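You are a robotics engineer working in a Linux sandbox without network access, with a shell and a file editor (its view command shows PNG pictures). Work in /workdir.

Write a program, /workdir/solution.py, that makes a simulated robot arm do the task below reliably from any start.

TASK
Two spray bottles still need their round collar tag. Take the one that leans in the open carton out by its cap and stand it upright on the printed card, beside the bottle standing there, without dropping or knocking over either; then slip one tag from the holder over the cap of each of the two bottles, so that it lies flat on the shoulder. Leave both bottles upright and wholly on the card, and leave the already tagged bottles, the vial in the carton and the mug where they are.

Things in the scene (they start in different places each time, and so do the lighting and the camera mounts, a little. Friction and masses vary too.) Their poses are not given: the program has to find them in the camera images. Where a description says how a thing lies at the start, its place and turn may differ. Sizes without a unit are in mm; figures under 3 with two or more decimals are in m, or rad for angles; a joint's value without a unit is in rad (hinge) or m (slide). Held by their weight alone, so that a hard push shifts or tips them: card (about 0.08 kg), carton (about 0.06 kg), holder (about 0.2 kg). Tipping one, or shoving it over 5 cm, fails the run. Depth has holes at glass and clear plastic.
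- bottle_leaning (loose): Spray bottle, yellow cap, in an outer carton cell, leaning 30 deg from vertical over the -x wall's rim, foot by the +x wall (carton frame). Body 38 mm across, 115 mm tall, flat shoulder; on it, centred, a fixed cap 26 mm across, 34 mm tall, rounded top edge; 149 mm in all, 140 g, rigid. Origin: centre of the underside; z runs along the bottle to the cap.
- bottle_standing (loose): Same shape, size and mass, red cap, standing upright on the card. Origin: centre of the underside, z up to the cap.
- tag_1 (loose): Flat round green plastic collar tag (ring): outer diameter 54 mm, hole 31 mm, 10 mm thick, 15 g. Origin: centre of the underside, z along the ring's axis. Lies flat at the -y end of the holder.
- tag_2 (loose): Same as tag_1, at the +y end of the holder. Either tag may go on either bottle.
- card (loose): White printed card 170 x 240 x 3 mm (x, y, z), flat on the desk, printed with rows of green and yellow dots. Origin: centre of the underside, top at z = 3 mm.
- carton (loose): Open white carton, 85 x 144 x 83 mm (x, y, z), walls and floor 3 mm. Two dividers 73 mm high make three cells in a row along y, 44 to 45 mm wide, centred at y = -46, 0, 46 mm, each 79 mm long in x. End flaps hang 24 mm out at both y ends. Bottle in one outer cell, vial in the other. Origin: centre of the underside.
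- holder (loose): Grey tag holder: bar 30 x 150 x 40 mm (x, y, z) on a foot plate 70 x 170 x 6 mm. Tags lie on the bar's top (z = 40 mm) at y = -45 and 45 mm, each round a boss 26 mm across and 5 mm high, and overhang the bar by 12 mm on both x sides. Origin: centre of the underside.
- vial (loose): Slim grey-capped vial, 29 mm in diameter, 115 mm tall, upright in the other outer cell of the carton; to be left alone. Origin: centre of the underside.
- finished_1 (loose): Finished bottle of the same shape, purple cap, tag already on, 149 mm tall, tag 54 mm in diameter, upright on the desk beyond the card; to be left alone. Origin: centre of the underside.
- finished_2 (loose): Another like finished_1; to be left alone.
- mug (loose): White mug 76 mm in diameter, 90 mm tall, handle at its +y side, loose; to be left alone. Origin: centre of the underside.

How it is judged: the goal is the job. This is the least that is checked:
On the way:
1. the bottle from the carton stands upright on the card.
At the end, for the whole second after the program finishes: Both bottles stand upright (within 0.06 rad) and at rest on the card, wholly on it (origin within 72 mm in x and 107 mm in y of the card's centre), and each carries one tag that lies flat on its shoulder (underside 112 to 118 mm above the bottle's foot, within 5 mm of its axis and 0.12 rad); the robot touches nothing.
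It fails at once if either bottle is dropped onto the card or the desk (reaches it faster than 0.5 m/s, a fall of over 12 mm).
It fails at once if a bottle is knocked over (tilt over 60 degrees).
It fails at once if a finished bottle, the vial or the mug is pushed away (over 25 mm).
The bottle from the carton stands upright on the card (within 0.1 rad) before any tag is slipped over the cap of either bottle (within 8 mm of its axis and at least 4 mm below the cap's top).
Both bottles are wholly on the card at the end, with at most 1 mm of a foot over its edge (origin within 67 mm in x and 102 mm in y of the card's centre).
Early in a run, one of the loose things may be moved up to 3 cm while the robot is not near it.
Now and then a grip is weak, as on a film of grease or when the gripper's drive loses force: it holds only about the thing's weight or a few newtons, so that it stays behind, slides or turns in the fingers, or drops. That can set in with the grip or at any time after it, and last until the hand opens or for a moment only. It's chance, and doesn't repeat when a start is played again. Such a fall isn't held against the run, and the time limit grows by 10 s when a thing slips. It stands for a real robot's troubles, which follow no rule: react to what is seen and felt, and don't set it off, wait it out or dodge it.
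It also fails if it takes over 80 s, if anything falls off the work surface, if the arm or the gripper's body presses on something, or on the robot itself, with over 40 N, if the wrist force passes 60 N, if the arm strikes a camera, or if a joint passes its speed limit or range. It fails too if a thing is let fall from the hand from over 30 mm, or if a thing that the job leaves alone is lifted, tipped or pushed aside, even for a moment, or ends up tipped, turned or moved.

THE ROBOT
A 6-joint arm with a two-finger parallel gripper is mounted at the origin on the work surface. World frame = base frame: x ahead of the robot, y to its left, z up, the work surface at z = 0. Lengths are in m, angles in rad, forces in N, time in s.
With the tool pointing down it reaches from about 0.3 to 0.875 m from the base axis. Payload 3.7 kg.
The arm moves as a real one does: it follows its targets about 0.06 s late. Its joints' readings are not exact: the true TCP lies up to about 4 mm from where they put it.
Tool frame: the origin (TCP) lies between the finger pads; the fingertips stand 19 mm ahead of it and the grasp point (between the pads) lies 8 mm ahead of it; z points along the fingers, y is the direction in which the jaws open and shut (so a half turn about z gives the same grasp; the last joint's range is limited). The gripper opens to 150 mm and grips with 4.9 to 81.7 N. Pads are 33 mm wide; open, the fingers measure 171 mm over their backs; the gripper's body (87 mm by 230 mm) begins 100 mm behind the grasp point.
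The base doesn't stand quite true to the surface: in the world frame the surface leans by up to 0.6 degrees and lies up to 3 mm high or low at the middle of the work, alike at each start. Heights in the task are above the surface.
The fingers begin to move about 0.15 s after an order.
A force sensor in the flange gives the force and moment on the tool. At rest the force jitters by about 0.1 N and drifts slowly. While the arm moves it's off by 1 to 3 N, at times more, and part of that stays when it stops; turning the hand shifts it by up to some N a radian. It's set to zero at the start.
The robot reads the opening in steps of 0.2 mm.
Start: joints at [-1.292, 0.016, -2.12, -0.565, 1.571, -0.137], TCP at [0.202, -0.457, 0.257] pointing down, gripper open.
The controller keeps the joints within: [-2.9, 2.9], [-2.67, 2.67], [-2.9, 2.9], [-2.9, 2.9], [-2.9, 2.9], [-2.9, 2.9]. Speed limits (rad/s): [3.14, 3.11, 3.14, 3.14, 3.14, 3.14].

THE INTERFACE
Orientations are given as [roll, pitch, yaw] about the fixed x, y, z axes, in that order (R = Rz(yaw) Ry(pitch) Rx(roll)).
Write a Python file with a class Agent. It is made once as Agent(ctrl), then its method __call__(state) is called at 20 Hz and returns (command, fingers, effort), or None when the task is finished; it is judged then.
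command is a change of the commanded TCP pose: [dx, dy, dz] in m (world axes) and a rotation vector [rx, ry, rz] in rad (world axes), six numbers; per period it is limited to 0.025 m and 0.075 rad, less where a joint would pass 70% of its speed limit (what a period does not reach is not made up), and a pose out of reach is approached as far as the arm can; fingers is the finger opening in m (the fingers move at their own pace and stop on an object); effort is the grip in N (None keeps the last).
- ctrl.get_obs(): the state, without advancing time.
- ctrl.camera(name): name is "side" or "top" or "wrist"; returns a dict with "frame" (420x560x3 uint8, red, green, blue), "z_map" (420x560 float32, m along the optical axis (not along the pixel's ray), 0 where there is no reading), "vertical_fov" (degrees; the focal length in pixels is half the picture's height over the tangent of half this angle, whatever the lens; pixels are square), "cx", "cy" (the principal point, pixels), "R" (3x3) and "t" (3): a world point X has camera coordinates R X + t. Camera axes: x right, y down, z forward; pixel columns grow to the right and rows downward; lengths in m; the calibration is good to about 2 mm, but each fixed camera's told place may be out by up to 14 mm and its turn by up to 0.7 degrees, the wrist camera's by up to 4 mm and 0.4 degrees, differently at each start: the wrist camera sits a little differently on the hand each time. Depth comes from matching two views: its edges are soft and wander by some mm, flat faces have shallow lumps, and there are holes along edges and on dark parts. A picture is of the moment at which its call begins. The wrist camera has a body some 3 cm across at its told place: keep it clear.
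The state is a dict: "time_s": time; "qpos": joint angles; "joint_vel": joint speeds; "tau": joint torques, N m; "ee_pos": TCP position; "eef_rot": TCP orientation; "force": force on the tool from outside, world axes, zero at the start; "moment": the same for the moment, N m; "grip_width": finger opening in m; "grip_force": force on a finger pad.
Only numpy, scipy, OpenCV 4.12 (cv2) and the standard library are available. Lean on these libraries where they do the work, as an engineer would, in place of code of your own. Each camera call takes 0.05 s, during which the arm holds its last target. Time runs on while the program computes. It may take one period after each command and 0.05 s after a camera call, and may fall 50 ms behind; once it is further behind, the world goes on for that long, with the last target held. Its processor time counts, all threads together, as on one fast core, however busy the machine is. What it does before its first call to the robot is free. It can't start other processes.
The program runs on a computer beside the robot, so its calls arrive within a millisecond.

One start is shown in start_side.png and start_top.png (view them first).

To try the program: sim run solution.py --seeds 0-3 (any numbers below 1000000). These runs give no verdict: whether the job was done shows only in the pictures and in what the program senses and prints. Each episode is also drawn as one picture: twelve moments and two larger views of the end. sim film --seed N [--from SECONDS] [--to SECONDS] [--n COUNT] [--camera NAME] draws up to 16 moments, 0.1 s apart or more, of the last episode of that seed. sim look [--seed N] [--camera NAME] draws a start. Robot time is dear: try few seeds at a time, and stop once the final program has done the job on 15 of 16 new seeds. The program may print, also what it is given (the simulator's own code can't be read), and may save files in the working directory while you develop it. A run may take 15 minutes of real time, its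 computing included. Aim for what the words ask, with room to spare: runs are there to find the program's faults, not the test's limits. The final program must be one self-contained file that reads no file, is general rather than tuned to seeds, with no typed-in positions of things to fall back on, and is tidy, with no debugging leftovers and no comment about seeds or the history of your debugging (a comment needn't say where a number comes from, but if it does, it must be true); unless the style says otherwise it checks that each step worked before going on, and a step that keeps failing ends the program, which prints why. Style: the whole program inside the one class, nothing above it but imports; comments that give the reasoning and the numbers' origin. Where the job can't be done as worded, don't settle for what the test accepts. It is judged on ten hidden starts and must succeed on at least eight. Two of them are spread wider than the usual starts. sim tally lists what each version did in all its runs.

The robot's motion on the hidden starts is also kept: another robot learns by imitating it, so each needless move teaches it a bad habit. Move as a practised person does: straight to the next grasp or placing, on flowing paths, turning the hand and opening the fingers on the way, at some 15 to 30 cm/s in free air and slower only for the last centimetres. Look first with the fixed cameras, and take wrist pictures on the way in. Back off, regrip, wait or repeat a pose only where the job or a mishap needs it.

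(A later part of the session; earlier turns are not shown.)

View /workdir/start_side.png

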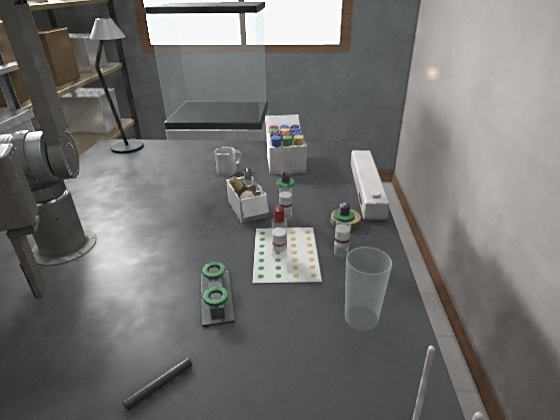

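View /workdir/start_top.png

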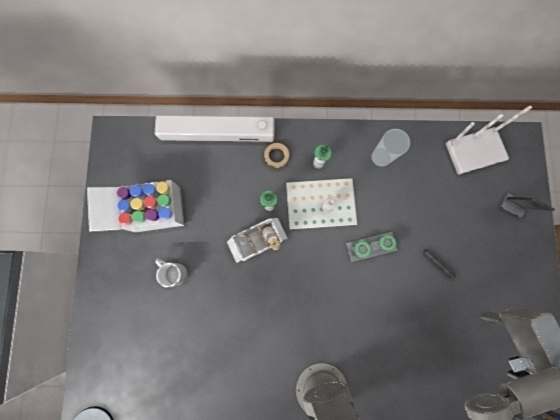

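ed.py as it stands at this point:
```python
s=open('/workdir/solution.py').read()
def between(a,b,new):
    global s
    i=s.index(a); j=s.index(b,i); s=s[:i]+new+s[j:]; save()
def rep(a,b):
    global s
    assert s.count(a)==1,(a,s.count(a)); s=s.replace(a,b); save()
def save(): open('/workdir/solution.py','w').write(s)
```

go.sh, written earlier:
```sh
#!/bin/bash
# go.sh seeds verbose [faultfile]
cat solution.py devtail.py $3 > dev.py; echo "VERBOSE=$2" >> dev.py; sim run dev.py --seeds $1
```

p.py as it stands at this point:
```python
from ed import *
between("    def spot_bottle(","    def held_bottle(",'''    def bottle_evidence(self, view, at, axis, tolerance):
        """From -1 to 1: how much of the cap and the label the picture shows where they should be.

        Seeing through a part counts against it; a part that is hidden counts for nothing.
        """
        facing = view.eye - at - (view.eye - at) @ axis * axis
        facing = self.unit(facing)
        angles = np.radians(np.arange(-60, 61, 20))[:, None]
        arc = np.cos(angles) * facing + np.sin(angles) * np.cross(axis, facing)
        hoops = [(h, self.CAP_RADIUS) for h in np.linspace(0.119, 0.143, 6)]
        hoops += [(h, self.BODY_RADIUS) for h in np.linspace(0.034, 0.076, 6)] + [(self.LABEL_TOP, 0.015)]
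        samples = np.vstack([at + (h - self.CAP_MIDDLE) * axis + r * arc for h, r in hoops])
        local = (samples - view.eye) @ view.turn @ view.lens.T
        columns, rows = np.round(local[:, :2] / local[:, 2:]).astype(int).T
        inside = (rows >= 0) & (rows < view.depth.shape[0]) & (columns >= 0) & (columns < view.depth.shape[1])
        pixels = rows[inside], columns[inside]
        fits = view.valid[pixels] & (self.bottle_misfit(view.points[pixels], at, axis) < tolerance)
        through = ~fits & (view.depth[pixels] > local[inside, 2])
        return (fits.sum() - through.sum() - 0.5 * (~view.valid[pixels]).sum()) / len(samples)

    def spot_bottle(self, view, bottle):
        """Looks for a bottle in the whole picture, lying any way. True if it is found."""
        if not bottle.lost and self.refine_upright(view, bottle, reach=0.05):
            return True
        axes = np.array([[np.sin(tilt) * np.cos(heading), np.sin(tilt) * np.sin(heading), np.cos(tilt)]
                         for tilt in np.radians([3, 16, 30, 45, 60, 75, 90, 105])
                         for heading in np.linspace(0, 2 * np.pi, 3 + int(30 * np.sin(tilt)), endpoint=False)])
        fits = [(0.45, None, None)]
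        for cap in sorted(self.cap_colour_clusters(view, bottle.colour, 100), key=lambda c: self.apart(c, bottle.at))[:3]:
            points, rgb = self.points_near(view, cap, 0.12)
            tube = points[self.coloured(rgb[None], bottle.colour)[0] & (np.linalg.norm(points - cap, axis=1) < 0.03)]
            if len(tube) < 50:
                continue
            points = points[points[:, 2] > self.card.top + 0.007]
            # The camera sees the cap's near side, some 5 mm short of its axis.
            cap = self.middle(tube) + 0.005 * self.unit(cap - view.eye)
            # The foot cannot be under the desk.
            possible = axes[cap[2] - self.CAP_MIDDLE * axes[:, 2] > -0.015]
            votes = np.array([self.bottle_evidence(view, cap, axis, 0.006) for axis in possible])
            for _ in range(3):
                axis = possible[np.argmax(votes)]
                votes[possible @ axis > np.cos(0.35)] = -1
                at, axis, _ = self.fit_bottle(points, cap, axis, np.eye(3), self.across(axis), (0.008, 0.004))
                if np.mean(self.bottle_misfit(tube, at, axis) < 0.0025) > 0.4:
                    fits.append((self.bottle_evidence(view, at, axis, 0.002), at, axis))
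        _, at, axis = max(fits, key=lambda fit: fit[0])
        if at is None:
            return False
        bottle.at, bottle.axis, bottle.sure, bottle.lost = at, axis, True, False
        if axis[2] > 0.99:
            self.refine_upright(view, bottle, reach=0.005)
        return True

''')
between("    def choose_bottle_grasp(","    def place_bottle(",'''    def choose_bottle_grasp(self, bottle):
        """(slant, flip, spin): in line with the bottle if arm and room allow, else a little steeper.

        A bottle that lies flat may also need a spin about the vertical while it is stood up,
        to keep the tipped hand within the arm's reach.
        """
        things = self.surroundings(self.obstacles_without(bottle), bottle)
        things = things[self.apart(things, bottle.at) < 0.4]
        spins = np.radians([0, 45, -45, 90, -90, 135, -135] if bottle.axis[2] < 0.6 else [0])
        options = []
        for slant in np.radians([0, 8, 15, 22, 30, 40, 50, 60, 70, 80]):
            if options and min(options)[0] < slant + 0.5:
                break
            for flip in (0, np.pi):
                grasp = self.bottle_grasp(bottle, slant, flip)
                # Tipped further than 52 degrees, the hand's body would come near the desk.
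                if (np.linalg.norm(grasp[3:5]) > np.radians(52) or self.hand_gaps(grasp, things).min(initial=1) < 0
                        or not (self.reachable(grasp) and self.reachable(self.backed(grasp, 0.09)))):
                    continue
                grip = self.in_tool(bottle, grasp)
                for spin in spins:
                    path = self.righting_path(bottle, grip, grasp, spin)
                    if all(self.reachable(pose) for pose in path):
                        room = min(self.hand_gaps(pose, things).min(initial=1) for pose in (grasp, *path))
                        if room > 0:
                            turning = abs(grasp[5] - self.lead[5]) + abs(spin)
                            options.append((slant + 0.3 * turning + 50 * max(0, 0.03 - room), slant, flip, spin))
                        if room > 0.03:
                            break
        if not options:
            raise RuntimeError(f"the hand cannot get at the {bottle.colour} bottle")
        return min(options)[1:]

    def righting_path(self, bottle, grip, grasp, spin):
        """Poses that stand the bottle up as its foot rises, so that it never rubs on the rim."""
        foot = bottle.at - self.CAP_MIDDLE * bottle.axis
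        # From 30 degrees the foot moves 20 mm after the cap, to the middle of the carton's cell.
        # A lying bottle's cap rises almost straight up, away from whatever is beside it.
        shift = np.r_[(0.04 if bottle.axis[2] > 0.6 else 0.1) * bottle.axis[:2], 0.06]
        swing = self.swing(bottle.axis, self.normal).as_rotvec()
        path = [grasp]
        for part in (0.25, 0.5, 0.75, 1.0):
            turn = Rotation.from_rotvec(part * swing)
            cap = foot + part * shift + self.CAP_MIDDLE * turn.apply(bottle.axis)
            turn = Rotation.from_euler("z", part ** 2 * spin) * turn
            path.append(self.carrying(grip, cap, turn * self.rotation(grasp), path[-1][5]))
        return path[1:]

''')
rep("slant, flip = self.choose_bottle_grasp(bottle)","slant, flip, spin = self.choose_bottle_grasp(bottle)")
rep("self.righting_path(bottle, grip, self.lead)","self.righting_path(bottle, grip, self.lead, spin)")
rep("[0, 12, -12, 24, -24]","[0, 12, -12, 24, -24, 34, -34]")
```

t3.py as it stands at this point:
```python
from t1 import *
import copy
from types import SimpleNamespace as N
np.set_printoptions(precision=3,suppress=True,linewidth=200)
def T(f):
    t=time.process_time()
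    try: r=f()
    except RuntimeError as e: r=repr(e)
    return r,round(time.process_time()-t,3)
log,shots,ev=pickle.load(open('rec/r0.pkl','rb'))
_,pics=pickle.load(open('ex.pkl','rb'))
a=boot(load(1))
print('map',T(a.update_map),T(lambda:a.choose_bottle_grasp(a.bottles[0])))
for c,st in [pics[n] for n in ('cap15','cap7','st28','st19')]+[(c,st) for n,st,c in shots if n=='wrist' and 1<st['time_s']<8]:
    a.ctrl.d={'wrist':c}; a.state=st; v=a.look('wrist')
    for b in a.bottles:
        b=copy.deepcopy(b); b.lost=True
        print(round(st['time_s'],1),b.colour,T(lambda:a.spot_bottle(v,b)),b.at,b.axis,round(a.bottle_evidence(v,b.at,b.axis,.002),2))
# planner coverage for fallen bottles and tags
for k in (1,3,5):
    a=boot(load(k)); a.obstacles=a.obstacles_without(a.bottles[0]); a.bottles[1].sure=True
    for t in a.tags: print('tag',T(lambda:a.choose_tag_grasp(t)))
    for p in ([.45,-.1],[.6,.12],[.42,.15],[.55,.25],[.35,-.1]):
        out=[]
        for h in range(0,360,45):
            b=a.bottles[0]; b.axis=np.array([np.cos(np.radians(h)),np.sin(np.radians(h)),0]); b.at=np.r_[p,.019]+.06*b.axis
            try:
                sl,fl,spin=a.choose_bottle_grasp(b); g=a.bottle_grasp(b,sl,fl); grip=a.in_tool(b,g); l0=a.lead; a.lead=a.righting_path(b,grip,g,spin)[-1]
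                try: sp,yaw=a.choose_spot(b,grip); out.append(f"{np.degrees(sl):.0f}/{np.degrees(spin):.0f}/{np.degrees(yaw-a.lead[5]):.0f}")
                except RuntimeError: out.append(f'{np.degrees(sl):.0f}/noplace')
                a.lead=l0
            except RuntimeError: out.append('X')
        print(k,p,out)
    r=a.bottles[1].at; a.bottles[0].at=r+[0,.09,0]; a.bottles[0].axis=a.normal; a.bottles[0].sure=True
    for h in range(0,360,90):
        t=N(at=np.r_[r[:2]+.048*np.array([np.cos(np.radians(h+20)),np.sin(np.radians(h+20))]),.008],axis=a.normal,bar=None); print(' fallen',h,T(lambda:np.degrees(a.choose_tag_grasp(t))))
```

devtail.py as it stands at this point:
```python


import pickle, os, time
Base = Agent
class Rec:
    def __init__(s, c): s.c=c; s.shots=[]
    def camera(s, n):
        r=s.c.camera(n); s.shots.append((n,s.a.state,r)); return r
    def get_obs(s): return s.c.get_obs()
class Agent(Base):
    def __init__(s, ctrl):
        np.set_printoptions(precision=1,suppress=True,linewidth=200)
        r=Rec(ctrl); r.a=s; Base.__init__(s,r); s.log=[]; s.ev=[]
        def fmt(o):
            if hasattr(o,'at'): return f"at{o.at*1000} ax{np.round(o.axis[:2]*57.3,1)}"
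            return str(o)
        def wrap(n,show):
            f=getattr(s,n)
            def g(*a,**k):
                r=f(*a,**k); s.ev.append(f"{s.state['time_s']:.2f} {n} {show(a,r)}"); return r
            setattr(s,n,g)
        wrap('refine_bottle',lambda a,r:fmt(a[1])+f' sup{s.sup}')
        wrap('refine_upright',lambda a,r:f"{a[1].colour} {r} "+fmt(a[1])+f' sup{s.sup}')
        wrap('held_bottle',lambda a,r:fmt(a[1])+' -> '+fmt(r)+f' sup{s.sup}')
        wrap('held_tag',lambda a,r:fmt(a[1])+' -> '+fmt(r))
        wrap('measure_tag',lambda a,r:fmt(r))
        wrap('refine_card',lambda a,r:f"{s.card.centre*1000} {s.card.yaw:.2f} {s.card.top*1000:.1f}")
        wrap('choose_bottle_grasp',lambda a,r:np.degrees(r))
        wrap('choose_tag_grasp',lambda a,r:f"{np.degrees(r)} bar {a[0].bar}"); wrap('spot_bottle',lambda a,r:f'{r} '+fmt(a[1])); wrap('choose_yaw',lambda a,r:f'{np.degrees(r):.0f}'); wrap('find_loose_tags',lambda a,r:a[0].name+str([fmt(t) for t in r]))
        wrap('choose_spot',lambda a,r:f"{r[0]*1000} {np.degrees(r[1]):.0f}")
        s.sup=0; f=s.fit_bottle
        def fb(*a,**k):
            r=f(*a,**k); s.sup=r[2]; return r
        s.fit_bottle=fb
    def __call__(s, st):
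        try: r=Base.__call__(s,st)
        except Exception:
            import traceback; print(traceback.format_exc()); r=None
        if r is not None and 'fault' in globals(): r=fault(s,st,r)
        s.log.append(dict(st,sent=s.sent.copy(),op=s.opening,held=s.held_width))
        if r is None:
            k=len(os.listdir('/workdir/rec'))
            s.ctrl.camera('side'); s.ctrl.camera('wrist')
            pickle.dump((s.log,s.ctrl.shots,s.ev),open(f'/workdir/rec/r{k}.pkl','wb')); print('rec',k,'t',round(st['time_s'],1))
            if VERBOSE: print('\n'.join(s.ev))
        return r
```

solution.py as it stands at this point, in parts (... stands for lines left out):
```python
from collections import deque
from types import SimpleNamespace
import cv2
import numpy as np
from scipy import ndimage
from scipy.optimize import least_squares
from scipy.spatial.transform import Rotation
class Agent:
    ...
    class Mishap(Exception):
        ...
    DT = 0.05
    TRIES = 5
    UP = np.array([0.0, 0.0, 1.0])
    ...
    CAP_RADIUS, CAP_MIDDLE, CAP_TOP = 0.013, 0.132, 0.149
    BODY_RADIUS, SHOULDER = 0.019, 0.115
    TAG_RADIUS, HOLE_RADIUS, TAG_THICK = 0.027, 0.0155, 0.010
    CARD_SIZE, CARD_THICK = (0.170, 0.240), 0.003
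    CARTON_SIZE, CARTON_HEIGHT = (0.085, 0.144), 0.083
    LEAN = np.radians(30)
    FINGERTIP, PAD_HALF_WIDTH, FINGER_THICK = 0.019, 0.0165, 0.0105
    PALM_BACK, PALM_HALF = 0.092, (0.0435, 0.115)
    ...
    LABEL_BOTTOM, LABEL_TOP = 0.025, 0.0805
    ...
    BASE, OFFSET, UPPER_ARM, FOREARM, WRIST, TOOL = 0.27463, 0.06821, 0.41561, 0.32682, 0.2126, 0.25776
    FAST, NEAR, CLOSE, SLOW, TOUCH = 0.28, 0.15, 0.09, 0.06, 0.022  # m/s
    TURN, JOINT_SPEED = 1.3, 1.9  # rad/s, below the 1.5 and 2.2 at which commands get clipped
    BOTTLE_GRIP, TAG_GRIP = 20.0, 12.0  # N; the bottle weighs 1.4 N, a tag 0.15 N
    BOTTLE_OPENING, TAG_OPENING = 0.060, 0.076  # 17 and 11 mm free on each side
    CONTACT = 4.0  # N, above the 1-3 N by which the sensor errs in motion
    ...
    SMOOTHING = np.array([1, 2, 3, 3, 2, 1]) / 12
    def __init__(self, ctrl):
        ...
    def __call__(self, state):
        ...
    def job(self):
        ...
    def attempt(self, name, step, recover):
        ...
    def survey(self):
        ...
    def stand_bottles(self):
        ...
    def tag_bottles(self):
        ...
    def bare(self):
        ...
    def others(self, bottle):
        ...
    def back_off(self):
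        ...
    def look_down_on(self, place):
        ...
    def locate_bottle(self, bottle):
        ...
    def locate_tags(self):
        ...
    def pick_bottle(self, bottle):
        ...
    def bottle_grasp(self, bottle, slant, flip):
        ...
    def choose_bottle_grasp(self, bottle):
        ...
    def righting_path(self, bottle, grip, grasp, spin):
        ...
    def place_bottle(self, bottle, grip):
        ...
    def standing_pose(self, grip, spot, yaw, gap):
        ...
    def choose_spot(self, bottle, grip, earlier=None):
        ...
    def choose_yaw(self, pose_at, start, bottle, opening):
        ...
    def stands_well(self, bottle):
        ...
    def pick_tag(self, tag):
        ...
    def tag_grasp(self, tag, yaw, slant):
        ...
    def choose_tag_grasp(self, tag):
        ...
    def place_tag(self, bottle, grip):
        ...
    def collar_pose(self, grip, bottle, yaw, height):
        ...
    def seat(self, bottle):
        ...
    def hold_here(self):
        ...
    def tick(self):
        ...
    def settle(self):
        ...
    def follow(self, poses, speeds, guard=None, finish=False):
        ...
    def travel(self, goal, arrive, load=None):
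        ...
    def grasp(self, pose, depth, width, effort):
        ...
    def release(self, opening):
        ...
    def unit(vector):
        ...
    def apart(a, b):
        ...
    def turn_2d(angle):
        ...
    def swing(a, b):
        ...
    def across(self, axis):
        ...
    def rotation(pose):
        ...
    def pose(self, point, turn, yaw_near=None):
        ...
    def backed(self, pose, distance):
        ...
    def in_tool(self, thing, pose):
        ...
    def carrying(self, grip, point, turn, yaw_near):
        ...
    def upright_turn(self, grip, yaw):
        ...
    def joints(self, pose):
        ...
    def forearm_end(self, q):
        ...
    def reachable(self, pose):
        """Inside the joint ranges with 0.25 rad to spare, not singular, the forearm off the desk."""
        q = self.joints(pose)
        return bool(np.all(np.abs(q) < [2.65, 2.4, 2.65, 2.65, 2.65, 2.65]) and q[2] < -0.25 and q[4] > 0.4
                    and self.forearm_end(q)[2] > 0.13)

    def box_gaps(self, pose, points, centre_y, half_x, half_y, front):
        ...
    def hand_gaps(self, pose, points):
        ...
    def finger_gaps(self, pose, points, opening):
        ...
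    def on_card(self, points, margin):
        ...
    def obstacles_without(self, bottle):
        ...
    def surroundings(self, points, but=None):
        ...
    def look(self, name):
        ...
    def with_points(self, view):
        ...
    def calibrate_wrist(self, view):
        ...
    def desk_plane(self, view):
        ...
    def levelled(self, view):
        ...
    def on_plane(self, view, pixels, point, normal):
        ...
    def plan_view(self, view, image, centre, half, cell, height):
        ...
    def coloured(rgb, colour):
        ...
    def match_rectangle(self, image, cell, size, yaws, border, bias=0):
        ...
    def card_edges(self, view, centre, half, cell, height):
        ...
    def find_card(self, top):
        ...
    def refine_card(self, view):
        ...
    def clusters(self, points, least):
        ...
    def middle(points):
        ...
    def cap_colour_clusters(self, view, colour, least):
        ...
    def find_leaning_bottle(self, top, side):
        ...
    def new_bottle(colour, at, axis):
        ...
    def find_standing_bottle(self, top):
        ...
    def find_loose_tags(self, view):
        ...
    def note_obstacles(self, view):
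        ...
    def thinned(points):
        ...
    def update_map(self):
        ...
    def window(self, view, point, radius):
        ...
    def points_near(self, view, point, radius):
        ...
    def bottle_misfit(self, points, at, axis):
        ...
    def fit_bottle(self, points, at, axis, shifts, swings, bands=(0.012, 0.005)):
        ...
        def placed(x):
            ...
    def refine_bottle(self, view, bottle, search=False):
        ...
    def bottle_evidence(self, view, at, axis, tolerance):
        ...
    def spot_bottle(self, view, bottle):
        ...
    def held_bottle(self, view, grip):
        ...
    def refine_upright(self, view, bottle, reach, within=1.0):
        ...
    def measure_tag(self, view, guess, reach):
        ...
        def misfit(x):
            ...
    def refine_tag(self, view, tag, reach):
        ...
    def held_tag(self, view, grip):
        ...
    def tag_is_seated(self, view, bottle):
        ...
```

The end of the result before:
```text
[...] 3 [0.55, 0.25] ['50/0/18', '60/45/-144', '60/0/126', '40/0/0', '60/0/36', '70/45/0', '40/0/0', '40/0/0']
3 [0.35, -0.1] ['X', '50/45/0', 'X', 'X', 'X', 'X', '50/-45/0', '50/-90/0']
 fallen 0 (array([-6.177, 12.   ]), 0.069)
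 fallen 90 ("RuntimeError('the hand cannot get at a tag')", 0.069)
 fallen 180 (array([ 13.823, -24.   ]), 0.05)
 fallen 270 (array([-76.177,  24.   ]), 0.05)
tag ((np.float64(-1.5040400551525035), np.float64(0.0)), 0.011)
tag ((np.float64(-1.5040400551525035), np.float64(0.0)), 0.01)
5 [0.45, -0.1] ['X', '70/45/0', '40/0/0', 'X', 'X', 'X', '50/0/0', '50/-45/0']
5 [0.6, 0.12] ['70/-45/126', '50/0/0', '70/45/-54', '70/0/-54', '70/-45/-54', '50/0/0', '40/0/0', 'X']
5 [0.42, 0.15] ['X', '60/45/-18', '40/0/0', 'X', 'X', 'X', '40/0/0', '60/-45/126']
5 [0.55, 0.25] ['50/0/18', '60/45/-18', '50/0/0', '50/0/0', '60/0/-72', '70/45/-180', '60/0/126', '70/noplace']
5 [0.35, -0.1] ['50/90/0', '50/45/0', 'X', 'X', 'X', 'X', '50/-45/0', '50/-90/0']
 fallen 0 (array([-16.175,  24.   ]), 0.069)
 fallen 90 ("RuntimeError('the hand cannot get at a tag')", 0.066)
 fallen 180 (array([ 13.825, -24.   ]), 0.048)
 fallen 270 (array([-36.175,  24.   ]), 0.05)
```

```bash
cd /workdir; cat > p.py <<'E'
from ed import *
rep('''"""Inside the joint ranges with 0.25 rad to spare, not singular, the forearm off the desk."""''','''"""Inside the joint ranges with some to spare, not singular, the forearm off the desk."""''')
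rep("[2.65, 2.4, 2.65, 2.65, 2.65, 2.65]","[2.7, 2.4, 2.85, 2.7, 2.7, 2.7]")
rep('''                            options.append((slant + 0.3 * turning + 50 * max(0, 0.03 - room), slant, flip, spin))''','''                            folded = max(0, -self.joints(grasp)[2] - 2.65)
                            cost = slant + 0.3 * turning + 3 * folded + 50 * max(0, 0.03 - room)
                            options.append((cost, slant, flip, spin))''')
rep('''        fits = view.valid[pixels] & (self.bottle_misfit(view.points[pixels], at, axis) < tolerance)
        through = ~fits & (view.depth[pixels] > local[inside, 2])
''','''        beyond = view.depth[pixels] - local[inside, 2]
        fits = (np.abs(beyond) < 0.012) & (self.bottle_misfit(view.points[pixels], at, axis) < tolerance)
        through = ~fits & (beyond > 0)
''')
rep("fits = [(0.45, None, None)]","fits = [(0.3, None, None)]")
between("            for _ in range(3):\n                axis = possible","        _, at, axis = max(fits",'''            # Most likely it is as it was, or upright; the three best other directions are tried too.
            starts = [bottle.axis, self.normal]
            for _ in range(3):
                starts.append(possible[np.argmax(votes)])
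                votes[possible @ starts[-1] > np.cos(0.35)] = -1
            for axis in starts:
                at, axis, _ = self.fit_bottle(points, cap, axis, np.eye(3), self.across(axis))
                lowest = at[2] - self.CAP_MIDDLE * axis[2] - self.BODY_RADIUS * np.linalg.norm(axis[:2])
                if lowest > self.card.top - 0.01 and np.mean(self.bottle_misfit(tube, at, axis) < 0.0025) > 0.4:
                    fits.append((self.bottle_evidence(view, at, axis, 0.002), at, axis))
''')
E
python3 p.py; sed -i 's/b=copy.deepcopy(b); b.lost=True/b=copy.deepcopy(b); b.lost=True; b.axis=np.array([0,1.,0])/' t3.py; OMP_NUM_THREADS=1 python3 t3.py | grep -v 'tag\|fallen'
```

```text
map (None, 0.015) ((np.float64(0.2617993877991494), 0, np.float64(0.0)), 0.015)
2.8 yellow (False, 0.115) [ 0.399 -0.212  0.127] [0. 1. 0.] -0.88
2.8 red (True, 0.113) [ 0.475 -0.052  0.136] [0.006 0.006 1.   ] 0.7
3.9 yellow (False, 0.12) [ 0.399 -0.212  0.127] [0. 1. 0.] -0.87
3.9 red (True, 0.109) [ 0.475 -0.053  0.136] [0.006 0.006 1.   ] 0.79
5.9 yellow (True, 0.208) [ 0.394 -0.21   0.127] [-0.503 -0.034  0.863] 0.63
5.9 red (False, 0.003) [ 0.471 -0.048  0.135] [0. 1. 0.] -0.95
7.0 yellow (True, 0.21) [ 0.395 -0.21   0.128] [-0.508 -0.015  0.861] 0.53
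7.0 red (False, 0.121) [ 0.471 -0.048  0.135] [0. 1. 0.] -0.86
1.6 yellow (True, 0.228) [ 0.394 -0.21   0.129] [-0.509 -0.02   0.861] 0.72
1.6 red (False, 0.096) [ 0.471 -0.048  0.135] [0. 1. 0.] -0.47
2.0 yellow (True, 0.222) [ 0.394 -0.211  0.13 ] [-0.504 -0.036  0.863] 0.77
2.0 red (True, 0.112) [ 0.476 -0.053  0.136] [0.006 0.006 1.   ] 0.6
5.2 yellow (False, 0.098) [ 0.399 -0.212  0.127] [0. 1. 0.] 0.0
5.2 red (True, 0.123) [ 0.474 -0.053  0.136] [0.006 0.006 1.   ] 0.68
5.6 yellow (False, 0.106) [ 0.399 -0.212  0.127] [0. 1. 0.] 0.0
5.6 red (True, 0.131) [ 0.474 -0.053  0.136] [0.006 0.006 1.   ] 0.71
7.2 yellow (True, 0.136) [0.426 0.029 0.137] [0.006 0.006 1.   ] 0.76
7.2 red (True, 0.144) [ 0.474 -0.053  0.136] [0.006 0.006 1.   ] 0.77
1 [0.45, -0.1] ['60/45/18', '50/0/18', '40/0/0', '80/0/90', 'X', '80/0/0', '60/0/0', 'X']
1 [0.6, 0.12] ['X', '60/0/18', '50/0/0', '50/0/0', '60/45/0', '70/45/0', 'X', 'X']
1 [0.42, 0.15] ['50/-45/-18', '60/45/-18', '40/0/0', '40/0/0', 'X', 'X', '70/0/0', '80/-45/0']
1 [0.55, 0.25] ['50/0/-54', '50/0/18', '50/0/0', '40/0/0', '60/0/0', '60/0/0', '50/0/0', '70/-45/0']
1 [0.35, -0.1] ['X', 'X', '40/0/0', 'X', 'X', 'X', '60/0/0', '50/-45/0']
3 [0.45, -0.1] ['X', '40/0/0', '40/0/0', '80/0/-54', 'X', '40/0/0', '60/0/-36', 'X']
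3 [0.6, 0.12] ['70/-45/-54', '50/0/0', '40/0/0', '50/0/0', '60/45/0', '80/45/-18', '80/0/-18', '70/0/-54']
3 [0.42, 0.15] ['40/0/0', '40/45/0', '40/0/0', '40/0/0', 'X', 'X', '60/0/0', '50/0/0']
3 [0.55, 0.25] ['50/0/18', '60/0/-108', '60/0/126', '40/0/0', '60/0/36', '60/0/0', '40/0/0', '40/0/0']
3 [0.35, -0.1] ['X', '40/0/0', '40/0/0', 'X', 'X', 'X', '60/0/-36', '60/-90/18']
5 [0.45, -0.1] ['X', '70/45/-18', '40/0/0', '80/0/-54', 'X', '60/0/180', '50/0/0', '50/-45/0']
5 [0.6, 0.12] ['70/-45/126', '50/0/0', '70/0/-18', '70/0/-54', '60/45/-108', '50/0/0', '40/0/0', 'X']
5 [0.42, 0.15] ['70/-90/162', '80/135/-90', '40/0/0', '40/0/0', 'X', 'X', '40/0/0', '70/-45/162']
5 [0.55, 0.25] ['50/0/0', '60/0/0', '50/0/0', '50/0/0', '60/0/-72', '60/0/-108', '70/0/162', '70/-45/162']
5 [0.35, -0.1] ['50/45/0', '50/0/0', '40/0/0', 'X', 'X', 'X', '50/0/0', '60/-90/180']
```

```bash
cd /workdir; ./go.sh 2-7 0; sim tally
```

```text
seed 2: ran (26.61 s, 0.46 s of it while the program computed)
  peaks (forces smoothed over 0.04 s; joint_speed as a share of its limit): {'wrist_N': 8.51, 'joint_speed': 0.62}
  printed:
    3.1 s, trying to stand the bottles on the card: the fingers closed on something too wide
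    rec 3 t 25.2
seed 3: ran (27.38 s, 0.43 s of it while the program computed)
  peaks (forces smoothed over 0.04 s; joint_speed as a share of its limit): {'wrist_N': 10.09, 'joint_speed': 0.62}
  printed:
    4.0 s, trying to stand the bottles on the card: the fingers closed on something too wide
    22.5 s: the tag caught on the yellow bottle's cap
    rec 2 t 26.0
seed 4: ran (21.53 s, 0.23 s of it while the program computed)
  peaks (forces smoothed over 0.04 s; joint_speed as a share of its limit): {'wrist_N': 12.68, 'joint_speed': 0.62}
  printed:
    rec 1 t 20.1
seed 5: ran (24.19 s, 0.24 s of it while the program computed)
  peaks (forces smoothed over 0.04 s; joint_speed as a share of its limit): {'wrist_N': 5.9, 'joint_speed': 0.62}
  printed:
    rec 1 t 22.8
seed 6: ran (22.89 s, 0.24 s of it while the program computed)
  peaks (forces smoothed over 0.04 s; joint_speed as a share of its limit): {'wrist_N': 11.79, 'joint_speed': 0.62}
  printed:
    rec 4 t 21.5
seed 7: ran (23.28 s, 0.23 s of it while the program computed)
  peaks (forces smoothed over 0.04 s; joint_speed as a share of its limit): {'wrist_N': 7.96, 'joint_speed': 0.6}
  printed:
    rec 5 t 21.9
seed 2 drawn, picture: /workdir/pics/film_18_2.png
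seed 3 drawn, picture: /workdir/pics/film_18_3.png
seed 4 drawn, picture: /workdir/pics/film_18_4.png
seed 5 drawn, picture: /workdir/pics/film_18_5.png
seed 6 drawn, picture: /workdir/pics/film_18_6.png
seed 7 drawn, picture: /workdir/pics/film_18_7.png
6 run
version 1, cap.py: 1 runs, on seeds 0; peak wrist force 0 N, highest fall 0 mm, largest shift of a thing to be left alone 0 mm
version 2, cap.py: 9 runs, on seeds 1-9; peak wrist force 0 N, highest fall 0 mm, largest shift of a thing to be left alone 0 mm
version 3, ex.py: 1 runs, on seeds 1; peak wrist force 2 N, highest fall 0 mm, largest shift of a thing to be left alone 0 mm
version 4, dev.py: 1 runs, on seeds 1; peak wrist force 15 N, highest fall 0 mm, largest shift of a thing to be left alone 1 mm
version 5, dev.py: 6 runs, on seeds 2-7; peak wrist force 13 N, highest fall 0 mm, largest shift of a thing to be left alone 7 mm
The program as it stands hasn't run.
```

```bash
cd /workdir; sed -i "s/k=len(os.listdir('\/workdir\/rec'))/k=int(time.time()*1000)%10**7+int(abs(s.card.centre[0])*1e6)%1000/" devtail.py; python3 -c "
import pickle,numpy as np
for k in (3,2,1,4,5):
  log,_,ev=pickle.load(open(f'rec/r{k}.pkl','rb'))
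  print('==',k); print('\n'.join(e for e in ev if k in(2,3) or 'refine_bottle' in e or 'held' in e))
  for s in log:
    if 1.5<s['time_s']<5 and s['op']<.02 and s['held'] is None or (k==2 and 21.3<s['time_s']<22.7): print(round(s['time_s'],2),np.round(s['ee_pos']*1000,1),np.round(s['force'],1),round(s['grip_width'],4),round(s['grip_force'],1))
"
```

```text
== 3
0.00 find_loose_tags top['at[519.4 208.1  39. ] ax[0.1 0.4]', 'at[510.  119.9  39. ] ax[0.1 0.4]']
0.00 choose_bottle_grasp [0. 0. 0.]
1.23 refine_bottle at[ 403.8 -377.   121.1] ax[-31.6  11.5] sup767
1.63 refine_bottle at[ 403.2 -377.2  122.7] ax[-32.2  10.1] sup1030
4.23 spot_bottle False at[ 403.2 -377.2  122.7] ax[-32.2  10.1]
5.39 spot_bottle True at[ 398.4 -374.4  129.8] ax[-27.2  11.5]
5.39 choose_bottle_grasp [0. 0. 0.]
6.31 refine_bottle at[ 407.9 -375.5  128.8] ax[-30.1  11.5] sup311
6.71 refine_bottle at[ 401.1 -375.1  128.9] ax[-33.6  11.7] sup939
7.66 find_loose_tags top['at[519.5 208.7  39.2] ax[0.1 0.4]', 'at[510.3 120.1  37.2] ax[0.1 0.4]']
8.66 choose_yaw -37
8.66 choose_spot [ 593.9 -181.7] -37
9.96 refine_card [ 576.3 -103. ] -0.10 3.6
9.96 refine_upright red False at[561.7 -97.9 135. ] ax[0.1 0.4] sup0
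10.06 held_bottle at[-0.  0.  8.] ax[0. 0.] -> at[-1.6  0.   6.9] ax[6.8 0. ] sup2481
10.06 choose_yaw -37
10.06 choose_spot [ 592.8 -185.2] -37
10.41 held_bottle at[-1.6  0.   6.9] ax[6.8 0. ] -> at[-1.4  0.   7.2] ax[7.4 0. ] sup2470
11.61 find_loose_tags top['at[519.5 208.5  41.3] ax[0.1 0.4]', 'at[510.6 120.2  36.9] ax[0.1 0.4]']
12.11 refine_upright yellow True at[ 590.  -186.6  136.2] ax[0.1 0.4] sup2019
12.11 refine_upright red True at[553.1 -98.9 134.2] ax[0.1 0.4] sup1168
12.11 choose_tag_grasp [-77.3   0. ] bar -1.6712985562337768
13.41 measure_tag at[501.1 121.9  44.1] ax[0.9 0.9]
14.81 choose_yaw -77
16.21 refine_upright yellow True at[ 591.4 -185.7  136.3] ax[0.1 0.4] sup1523
16.21 measure_tag at[ 581.4 -154.5  199.4] ax[0.4 0.4]
16.21 held_tag at[ 0.  -0.  15.5] ax[0. 0.] -> at[-0.1  0.1 15.5] ax[0. 0.]
18.36 measure_tag at[ 591.1 -185.4  124.4] ax[0.6 0.3]
18.36 choose_tag_grasp [-77.3   0. ] bar -1.6712985562337768
19.96 measure_tag at[510.6 211.2  43.6] ax[0.5 0.8]
21.41 choose_yaw -77
22.76 refine_upright red True at[552.5 -97.4 135.4] ax[0.1 0.4] sup1612
22.76 measure_tag at[548.7 -65.  197.7] ax[0.  0.4]
22.76 held_tag at[ 0.  -0.  15.5] ax[0. 0.] -> at[-0.5  0.3 15.3] ax[0. 0.]
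24.91 measure_tag at[552.5 -97.1 123.8] ax[0.5 0.4]
2.13 [ 392.4 -374.4  138.5] [-1.1  2.3  1.1] 0.0599 0.0
2.18 [ 394.8 -375.   135.5] [-0.4  2.9  1.2] 0.0599 0.0
2.23 [ 396.7 -375.4  132.6] [-1.1  2.6  0.5] 0.0599 0.0
2.28 [ 398.  -375.6  130.5] [-0.1  1.8  0.7] 0.0599 0.0
2.33 [ 398.7 -375.7  129.3] [-0.9  2.1  1.2] 0.0562 0.0
2.38 [ 398.9 -375.7  129.1] [-1.  2.  1.] 0.049 0.0
2.43 [ 398.9 -375.8  129.2] [-1.1  1.9  1.4] 0.0408 0.0
2.48 [ 398.9 -375.8  129.2] [-1.2  1.7  1.1] 0.0362 20.0
2.53 [ 398.9 -375.8  129.3] [-0.9  2.1  0.7] 0.0362 20.0
2.58 [ 398.9 -375.8  129.4] [-1.   1.9  0.4] 0.0362 20.0
2.63 [ 398.9 -375.9  129.4] [-0.7  1.9  0.3] 0.0362 20.0
2.68 [ 398.9 -375.9  129.4] [-1.   2.2  0.2] 0.0362 20.0
2.73 [ 398.9 -375.9  129.5] [-0.5  2.  -0. ] 0.0362 20.0
2.78 [ 398.9 -375.9  129.5] [-0.6  1.9  0. ] 0.0362 20.0
2.83 [ 398.9 -375.9  129.5] [-0.7  2.1  0.1] 0.0362 20.0
2.88 [ 398.9 -375.9  129.5] [-0.7  2.2  0.1] 0.0362 20.0
2.93 [ 398.9 -375.9  129.5] [-0.7  1.9 -0.2] 0.0362 20.0
2.98 [ 398.9 -375.9  129.5] [-0.8  1.8  0. ] 0.0362 20.0
3.03 [ 398.9 -375.9  129.6] [-0.7  1.9 -0.1] 0.0362 20.0
3.08 [ 398.9 -375.9  129.5] [-0.5  1.9  0.1] 0.0362 20.0
== 2
0.00 find_loose_tags top['at[672.5 151.9  39.1] ax[0.2 0.7]', 'at[660.6 239.9  38.2] ax[0.2 0.7]']
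0.00 choose_bottle_grasp [0. 0. 0.]
2.13 refine_bottle at[ 604.2 -176.7  123.2] ax[-31.4   1. ] sup361
2.53 refine_bottle at[ 599.9 -178.9  121.2] ax[-34.4  -1.9] sup1013
5.13 spot_bottle False at[ 599.9 -178.9  121.2] ax[-34.4  -1.9]
6.33 spot_bottle True at[ 594.  -172.9  129.4] ax[-29.2   3.3]
6.33 choose_bottle_grasp [0. 0. 0.]
7.23 refine_bottle at[ 607.  -171.8  134. ] ax[-28.8   3.2] sup450
7.63 refine_bottle at[ 606.6 -170.2  135.6] ax[-29.3   3.9] sup783
8.58 find_loose_tags top['at[671.1 151.9  40.8] ax[0.2 0.7]', 'at[659.2 239.9  39.2] ax[0.2 0.7]']
9.38 choose_yaw -8
9.38 choose_spot [547.2  15.9] -8
10.43 refine_card [510.4 104. ] 0.00 5.1
10.43 refine_upright red True at[497.1 102.7 137. ] ax[0.2 0.7] sup1080
10.53 held_bottle at[-0.  0.  8.] ax[0. 0.] -> at[ 7.2  0.  10.8] ax[15.  0.] sup933
10.53 choose_yaw -8
10.53 choose_spot [545.4  24. ] -8
10.93 held_bottle at[ 7.2  0.  10.8] ax[15.  0.] -> at[ 7.6  0.  11.2] ax[15.2  0. ] sup933
12.03 find_loose_tags top['at[671.6 151.7  41.3] ax[0.2 0.7]', 'at[659.7 240.   40.1] ax[0.2 0.7]']
12.53 refine_upright yellow True at[565.5  18.2 139.3] ax[0.2 0.7] sup860
12.53 refine_upright red True at[497.9 102.8 138.2] ax[0.2 0.7] sup339
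12.53 choose_tag_grasp [-67.6   0. ] bar 1.7053758966984531
13.53 measure_tag at[665.9 156.7  45.7] ax[-0.2  0.5]
14.93 choose_yaw -68
15.83 refine_upright red True at[497.6 103.1 136.8] ax[0.2 0.7] sup981
15.83 measure_tag at[530.1 115.5 199.4] ax[-0.4  0.4]
15.83 held_tag at[ 0.  -0.  15.5] ax[-0.  0.] -> at[-0.8 -0.  15.3] ax[-0.  0.]
18.03 measure_tag at[497.3 102.7 124.9] ax[ 0.  -0.3]
18.03 choose_tag_grasp [-67.6   0. ] bar 1.7053758966984531
18.98 measure_tag at[654.2 246.   45.3] ax[0.3 0.3]
20.38 choose_yaw -68
21.53 refine_upright yellow False at[565.5  18.2 139.3] ax[0.2 0.7] sup1588
21.53 measure_tag at[577.7  50.7 201.9] ax[-0.3 -0. ]
21.53 held_tag at[ 0.  -0.  15.5] ax[-0.  0.] -> at[-0.6 -0.2 15.3] ax[-0.  0.]
23.43 refine_upright yellow True at[559.2  19.6 137.1] ax[0.2 0.7] sup1681
23.43 measure_tag at[551.8  51.5 186.5] ax[ 1.2 -0.5]
23.43 held_tag at[-0.6 -0.2 15.3] ax[-0.  0.] -> at[-0.8  0.  14.8] ax[-0.  0.]
25.68 measure_tag at[558.8  19.2 125.3] ax[-0.2 -0.1]
3.03 [ 587.3 -179.1  135.7] [-2.5 -0.3 -1.4] 0.0599 0.0
3.08 [ 590.4 -179.   133.7] [-3.2  0.2 -1.3] 0.0599 0.0
3.13 [ 593.  -178.9  131.8] [-2.3 -0.1 -0.8] 0.0599 0.0
3.18 [ 594.6 -178.7  130.1] [-1.8  0.2 -1. ] 0.0599 0.0
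3.23 [ 595.3 -178.7  129. ] [-2.1 -0.5 -1. ] 0.0562 0.0
3.28 [ 595.5 -178.7  128.5] [-2.2 -0.3 -0.8] 0.049 0.0
3.33 [ 595.4 -178.8  128.6] [-2.9 -1.9 -0.4] 0.0408 0.2
3.38 [ 595.5 -178.9  128.6] [-3.9 -3.3 -0.2] 0.0332 36.7
3.43 [ 595.5 -179.   128.8] [-3.6 -0.3  1.2] 0.0325 35.4
3.48 [ 595.5 -178.9  128.8] [-3.2 -0.3  1. ] 0.0325 35.1
3.53 [ 595.5 -179.   128.8] [-3.3 -0.4  1.1] 0.0325 35.1
3.58 [ 595.5 -178.9  128.8] [-3.6 -0.2  1. ] 0.0325 35.1
3.63 [ 595.5 -179.   128.8] [-3.1 -0.2  0.7] 0.0325 35.1
3.68 [ 595.4 -179.   128.8] [-3.  -0.1  1. ] 0.0325 35.0
3.73 [ 595.4 -179.1  128.8] [-3.1  0.1  0.8] 0.0325 34.9
3.78 [ 595.4 -179.1  128.8] [-3.4  0.3  1.1] 0.0325 34.8
3.83 [ 595.4 -179.1  128.7] [-3.3  0.5  1.5] 0.0325 34.9
3.88 [ 595.4 -179.1  128.7] [-3.3  0.5  2. ] 0.0325 35.0
3.93 [ 595.4 -179.2  128.7] [-3.3  0.7  2.7] 0.0325 35.1
3.98 [ 595.4 -179.2  128.6] [-3.7  0.5  2.9] 0.0325 35.1
21.33 [596.6  97.8 211.6] [-0.2  0.9 -2.3] 0.054 12.0
21.38 [591.5  85.1 213.4] [-0.8  0.3 -0.5] 0.054 12.0
21.43 [586.5  72.7 214.9] [-0.6  1.5 -0.4] 0.054 12.0
21.48 [581.9  61.  216.2] [ 1.3  1.1 -0.5] 0.054 12.0
21.53 [577.8  50.2 217.2] [-1.3 -0.  -0.7] 0.054 12.0
21.63 [573.   37.3 218.2] [ 0.1  1.1 -0.3] 0.054 12.0
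21.68 [571.6  32.5 218. ] [0.4 0.9 0.8] 0.054 12.0
21.73 [569.5  26.7 216.8] [0.5 0.1 1.1] 0.054 12.0
21.78 [567.6  22.1 214.5] [ 0.1 -0.5 -0.6] 0.054 12.0
21.83 [566.6  19.5 211.5] [-0.6 -1.1  0.8] 0.054 12.0
21.88 [566.2  18.6 207.3] [ 0.4 -0.2  0.2] 0.054 12.0
21.93 [566.1  18.5 202.1] [-0.5 -0.   0.8] 0.054 12.0
21.98 [565.8  18.5 196.7] [ 0.  -0.2 -0.9] 0.054 12.0
22.03 [565.5  18.5 191.9] [-0.1  0.2 -1.3] 0.054 12.0
22.08 [565.3  18.6 187.9] [ 0.1 -0.2 -1.3] 0.054 12.0
22.13 [565.3  18.6 184.9] [ 0.  -0.8 -0.7] 0.054 12.0
22.18 [565.4  18.5 182.8] [-0.1 -0.6 -0.2] 0.054 12.0
22.23 [565.7  18.5 181.2] [-0.1 -0.3  0.1] 0.054 12.0
22.28 [565.9  18.4 179.7] [-0.2  0.5  0.4] 0.054 12.0
22.33 [566.   18.2 177.9] [-0.9  0.6  0.4] 0.054 12.0
22.38 [566.   18.1 175.9] [-0.7  0.2 -0.1] 0.054 12.0
22.43 [566.2  17.9 174.1] [-2.1 -0.7 12.7] 0.054 12.0
22.48 [567.   17.6 173.4] [-2.  -0.6 12.1] 0.054 12.1
22.53 [566.8  17.6 173.6] [-0.3 -0.6  2.8] 0.054 12.0
22.58 [566.4  17.6 174. ] [ 0.  -0.5 -0.3] 0.054 12.0
22.63 [565.8  17.7 174.5] [ 0.2 -0.3 -0.7] 0.054 12.0
22.68 [565.2  17.8 176. ] [-0.1 -0.7 -0.8] 0.054 12.0
== 1
1.68 refine_bottle at[ 487.9 -226.9  126.8] ax[-28.6  12.2] sup737
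2.08 refine_bottle at[ 485.  -226.7  125.9] ax[-26.7  12.3] sup1965
6.23 held_bottle at[-0.  0.  8.] ax[0. 0.] -> at[0. 0. 8.] ax[0.3 0. ] sup3003
6.58 held_bottle at[0. 0. 8.] ax[0.3 0. ] -> at[0.1 0.  8. ] ax[0. 0.] sup3075
11.63 held_tag at[ 0.  -0.  15.5] ax[0. 0.] -> at[-0.9 -0.3 15.3] ax[0. 0.]
17.68 held_tag at[ 0.  -0.  15.5] ax[0. 0.] -> at[-1.  -0.7 15.2] ax[0. 0.]
2.58 [ 476.6 -222.6  144. ] [ 1.7 -0.9  0.7] 0.0599 0.0
2.63 [ 478.2 -223.6  140.1] [ 1.3 -1.1  0.8] 0.0599 0.0
2.68 [ 479.5 -224.3  136.4] [ 1.2 -0.8  0.7] 0.0599 0.0
2.73 [ 480.4 -224.8  133.9] [ 1.8 -0.7  0.2] 0.0599 0.0
2.78 [ 480.9 -225.   132.6] [ 1.4 -1.1  0.1] 0.0562 0.0
2.83 [ 481.1 -225.1  132.4] [ 2.2 -0.9  0.4] 0.049 0.0
2.88 [ 481.1 -225.1  132.5] [ 1.4 -0.5  0.7] 0.0408 0.0
2.93 [ 481.2 -225.1  132.6] [ 1.4 -0.6  0.6] 0.0321 0.0
2.98 [ 481.2 -225.1  132.8] [ 2.  -0.6 -0.3] 0.0256 20.0
== 4
3.29 refine_bottle at[615.9 213.7 121.4] ax[-33.3   3.2] sup775
3.74 refine_bottle at[615.  213.8 121.2] ax[-34.4   3.2] sup987
6.94 held_bottle at[-0.  0.  8.] ax[-0.  0.] -> at[0.2 0.  1.1] ax[5.9 0. ] sup2777
7.29 held_bottle at[0.2 0.  1.1] ax[5.9 0. ] -> at[0.3 0.  1.1] ax[6.1 0. ] sup2768
12.79 held_tag at[ 0.  -0.  15.5] ax[-0.  0.] -> at[-0.7 -0.2 15.4] ax[-0.  0.]
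19.04 held_tag at[ 0.  -0.  15.5] ax[-0.  0.] -> at[-0.6  0.1 15.2] ax[-0.  0.]
4.24 [602.9 215.1 136.4] [-3.3 -0.6 -1.7] 0.0599 0.0
4.29 [605.7 214.9 134.1] [-3.7 -0.6 -1.1] 0.0599 0.0
4.34 [608.  214.6 131.9] [-3.3 -0.3 -1.7] 0.0599 0.0
4.39 [609.5 214.4 129.9] [-3.8 -0.4 -2.2] 0.0599 0.0
4.44 [610.2 214.2 128.7] [-4.  -0.8 -1.8] 0.0562 0.0
4.49 [610.3 214.1 128.2] [-3.5 -1.3 -2.2] 0.049 0.0
4.54 [610.3 214.1 128.3] [-3.9 -1.3 -1.6] 0.0408 0.0
4.59 [610.3 214.1 128.3] [-3.8 -1.4 -1.7] 0.0321 0.0
4.64 [610.4 214.2 128.3] [-3.2  0.5 -1.9] 0.0256 19.8
== 5
1.43 refine_bottle at[ 471.6 -336.6  121.2] ax[-32.4   6.7] sup696
1.88 refine_bottle at[ 471.2 -336.3  122.1] ax[-33.1   5.6] sup958
5.38 held_bottle at[-0. -0.  8.] ax[-0.  0.] -> at[1.1 0.  0.7] ax[3.5 0. ] sup3050
5.73 held_bottle at[1.1 0.  0.7] ax[3.5 0. ] -> at[1.1 0.  0.9] ax[3.8 0. ] sup3036
12.18 held_tag at[-0.   0.  15.5] ax[0. 0.] -> at[ 0.7 -0.2 17.6] ax[0. 0.]
19.43 held_tag at[ 0.  -0.  15.5] ax[0. 0.] -> at[ 0.9  0.1 15.4] ax[0. 0.]
2.38 [ 460.2 -334.6  137.7] [-3.5  2.5 -0.6] 0.0599 0.0
2.43 [ 462.6 -335.   134.8] [-4.4  2.4 -0.3] 0.0599 0.0
2.48 [ 464.6 -335.2  132. ] [-3.2  2.5 -0.3] 0.0599 0.0
2.53 [ 466.  -335.3  130. ] [-4.   2.1 -0.3] 0.0599 0.0
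2.58 [ 466.6 -335.3  128.8] [-4.4  2.1 -0.2] 0.0562 0.0
2.63 [ 466.8 -335.4  128.6] [-4.4  2.1 -0.7] 0.049 0.0
2.68 [ 466.8 -335.4  128.7] [-4.3  2.4 -0.5] 0.0408 0.0
2.73 [ 466.8 -335.5  128.7] [-4.   1.9 -0.6] 0.0358 19.9
2.78 [ 466.8 -335.6  129. ] [-4.9  2.1  4.6] 0.0315 46.3
2.83 [ 467.1 -335.6  129.7] [-4.1  3.6  2.4] 0.0254 36.1
```

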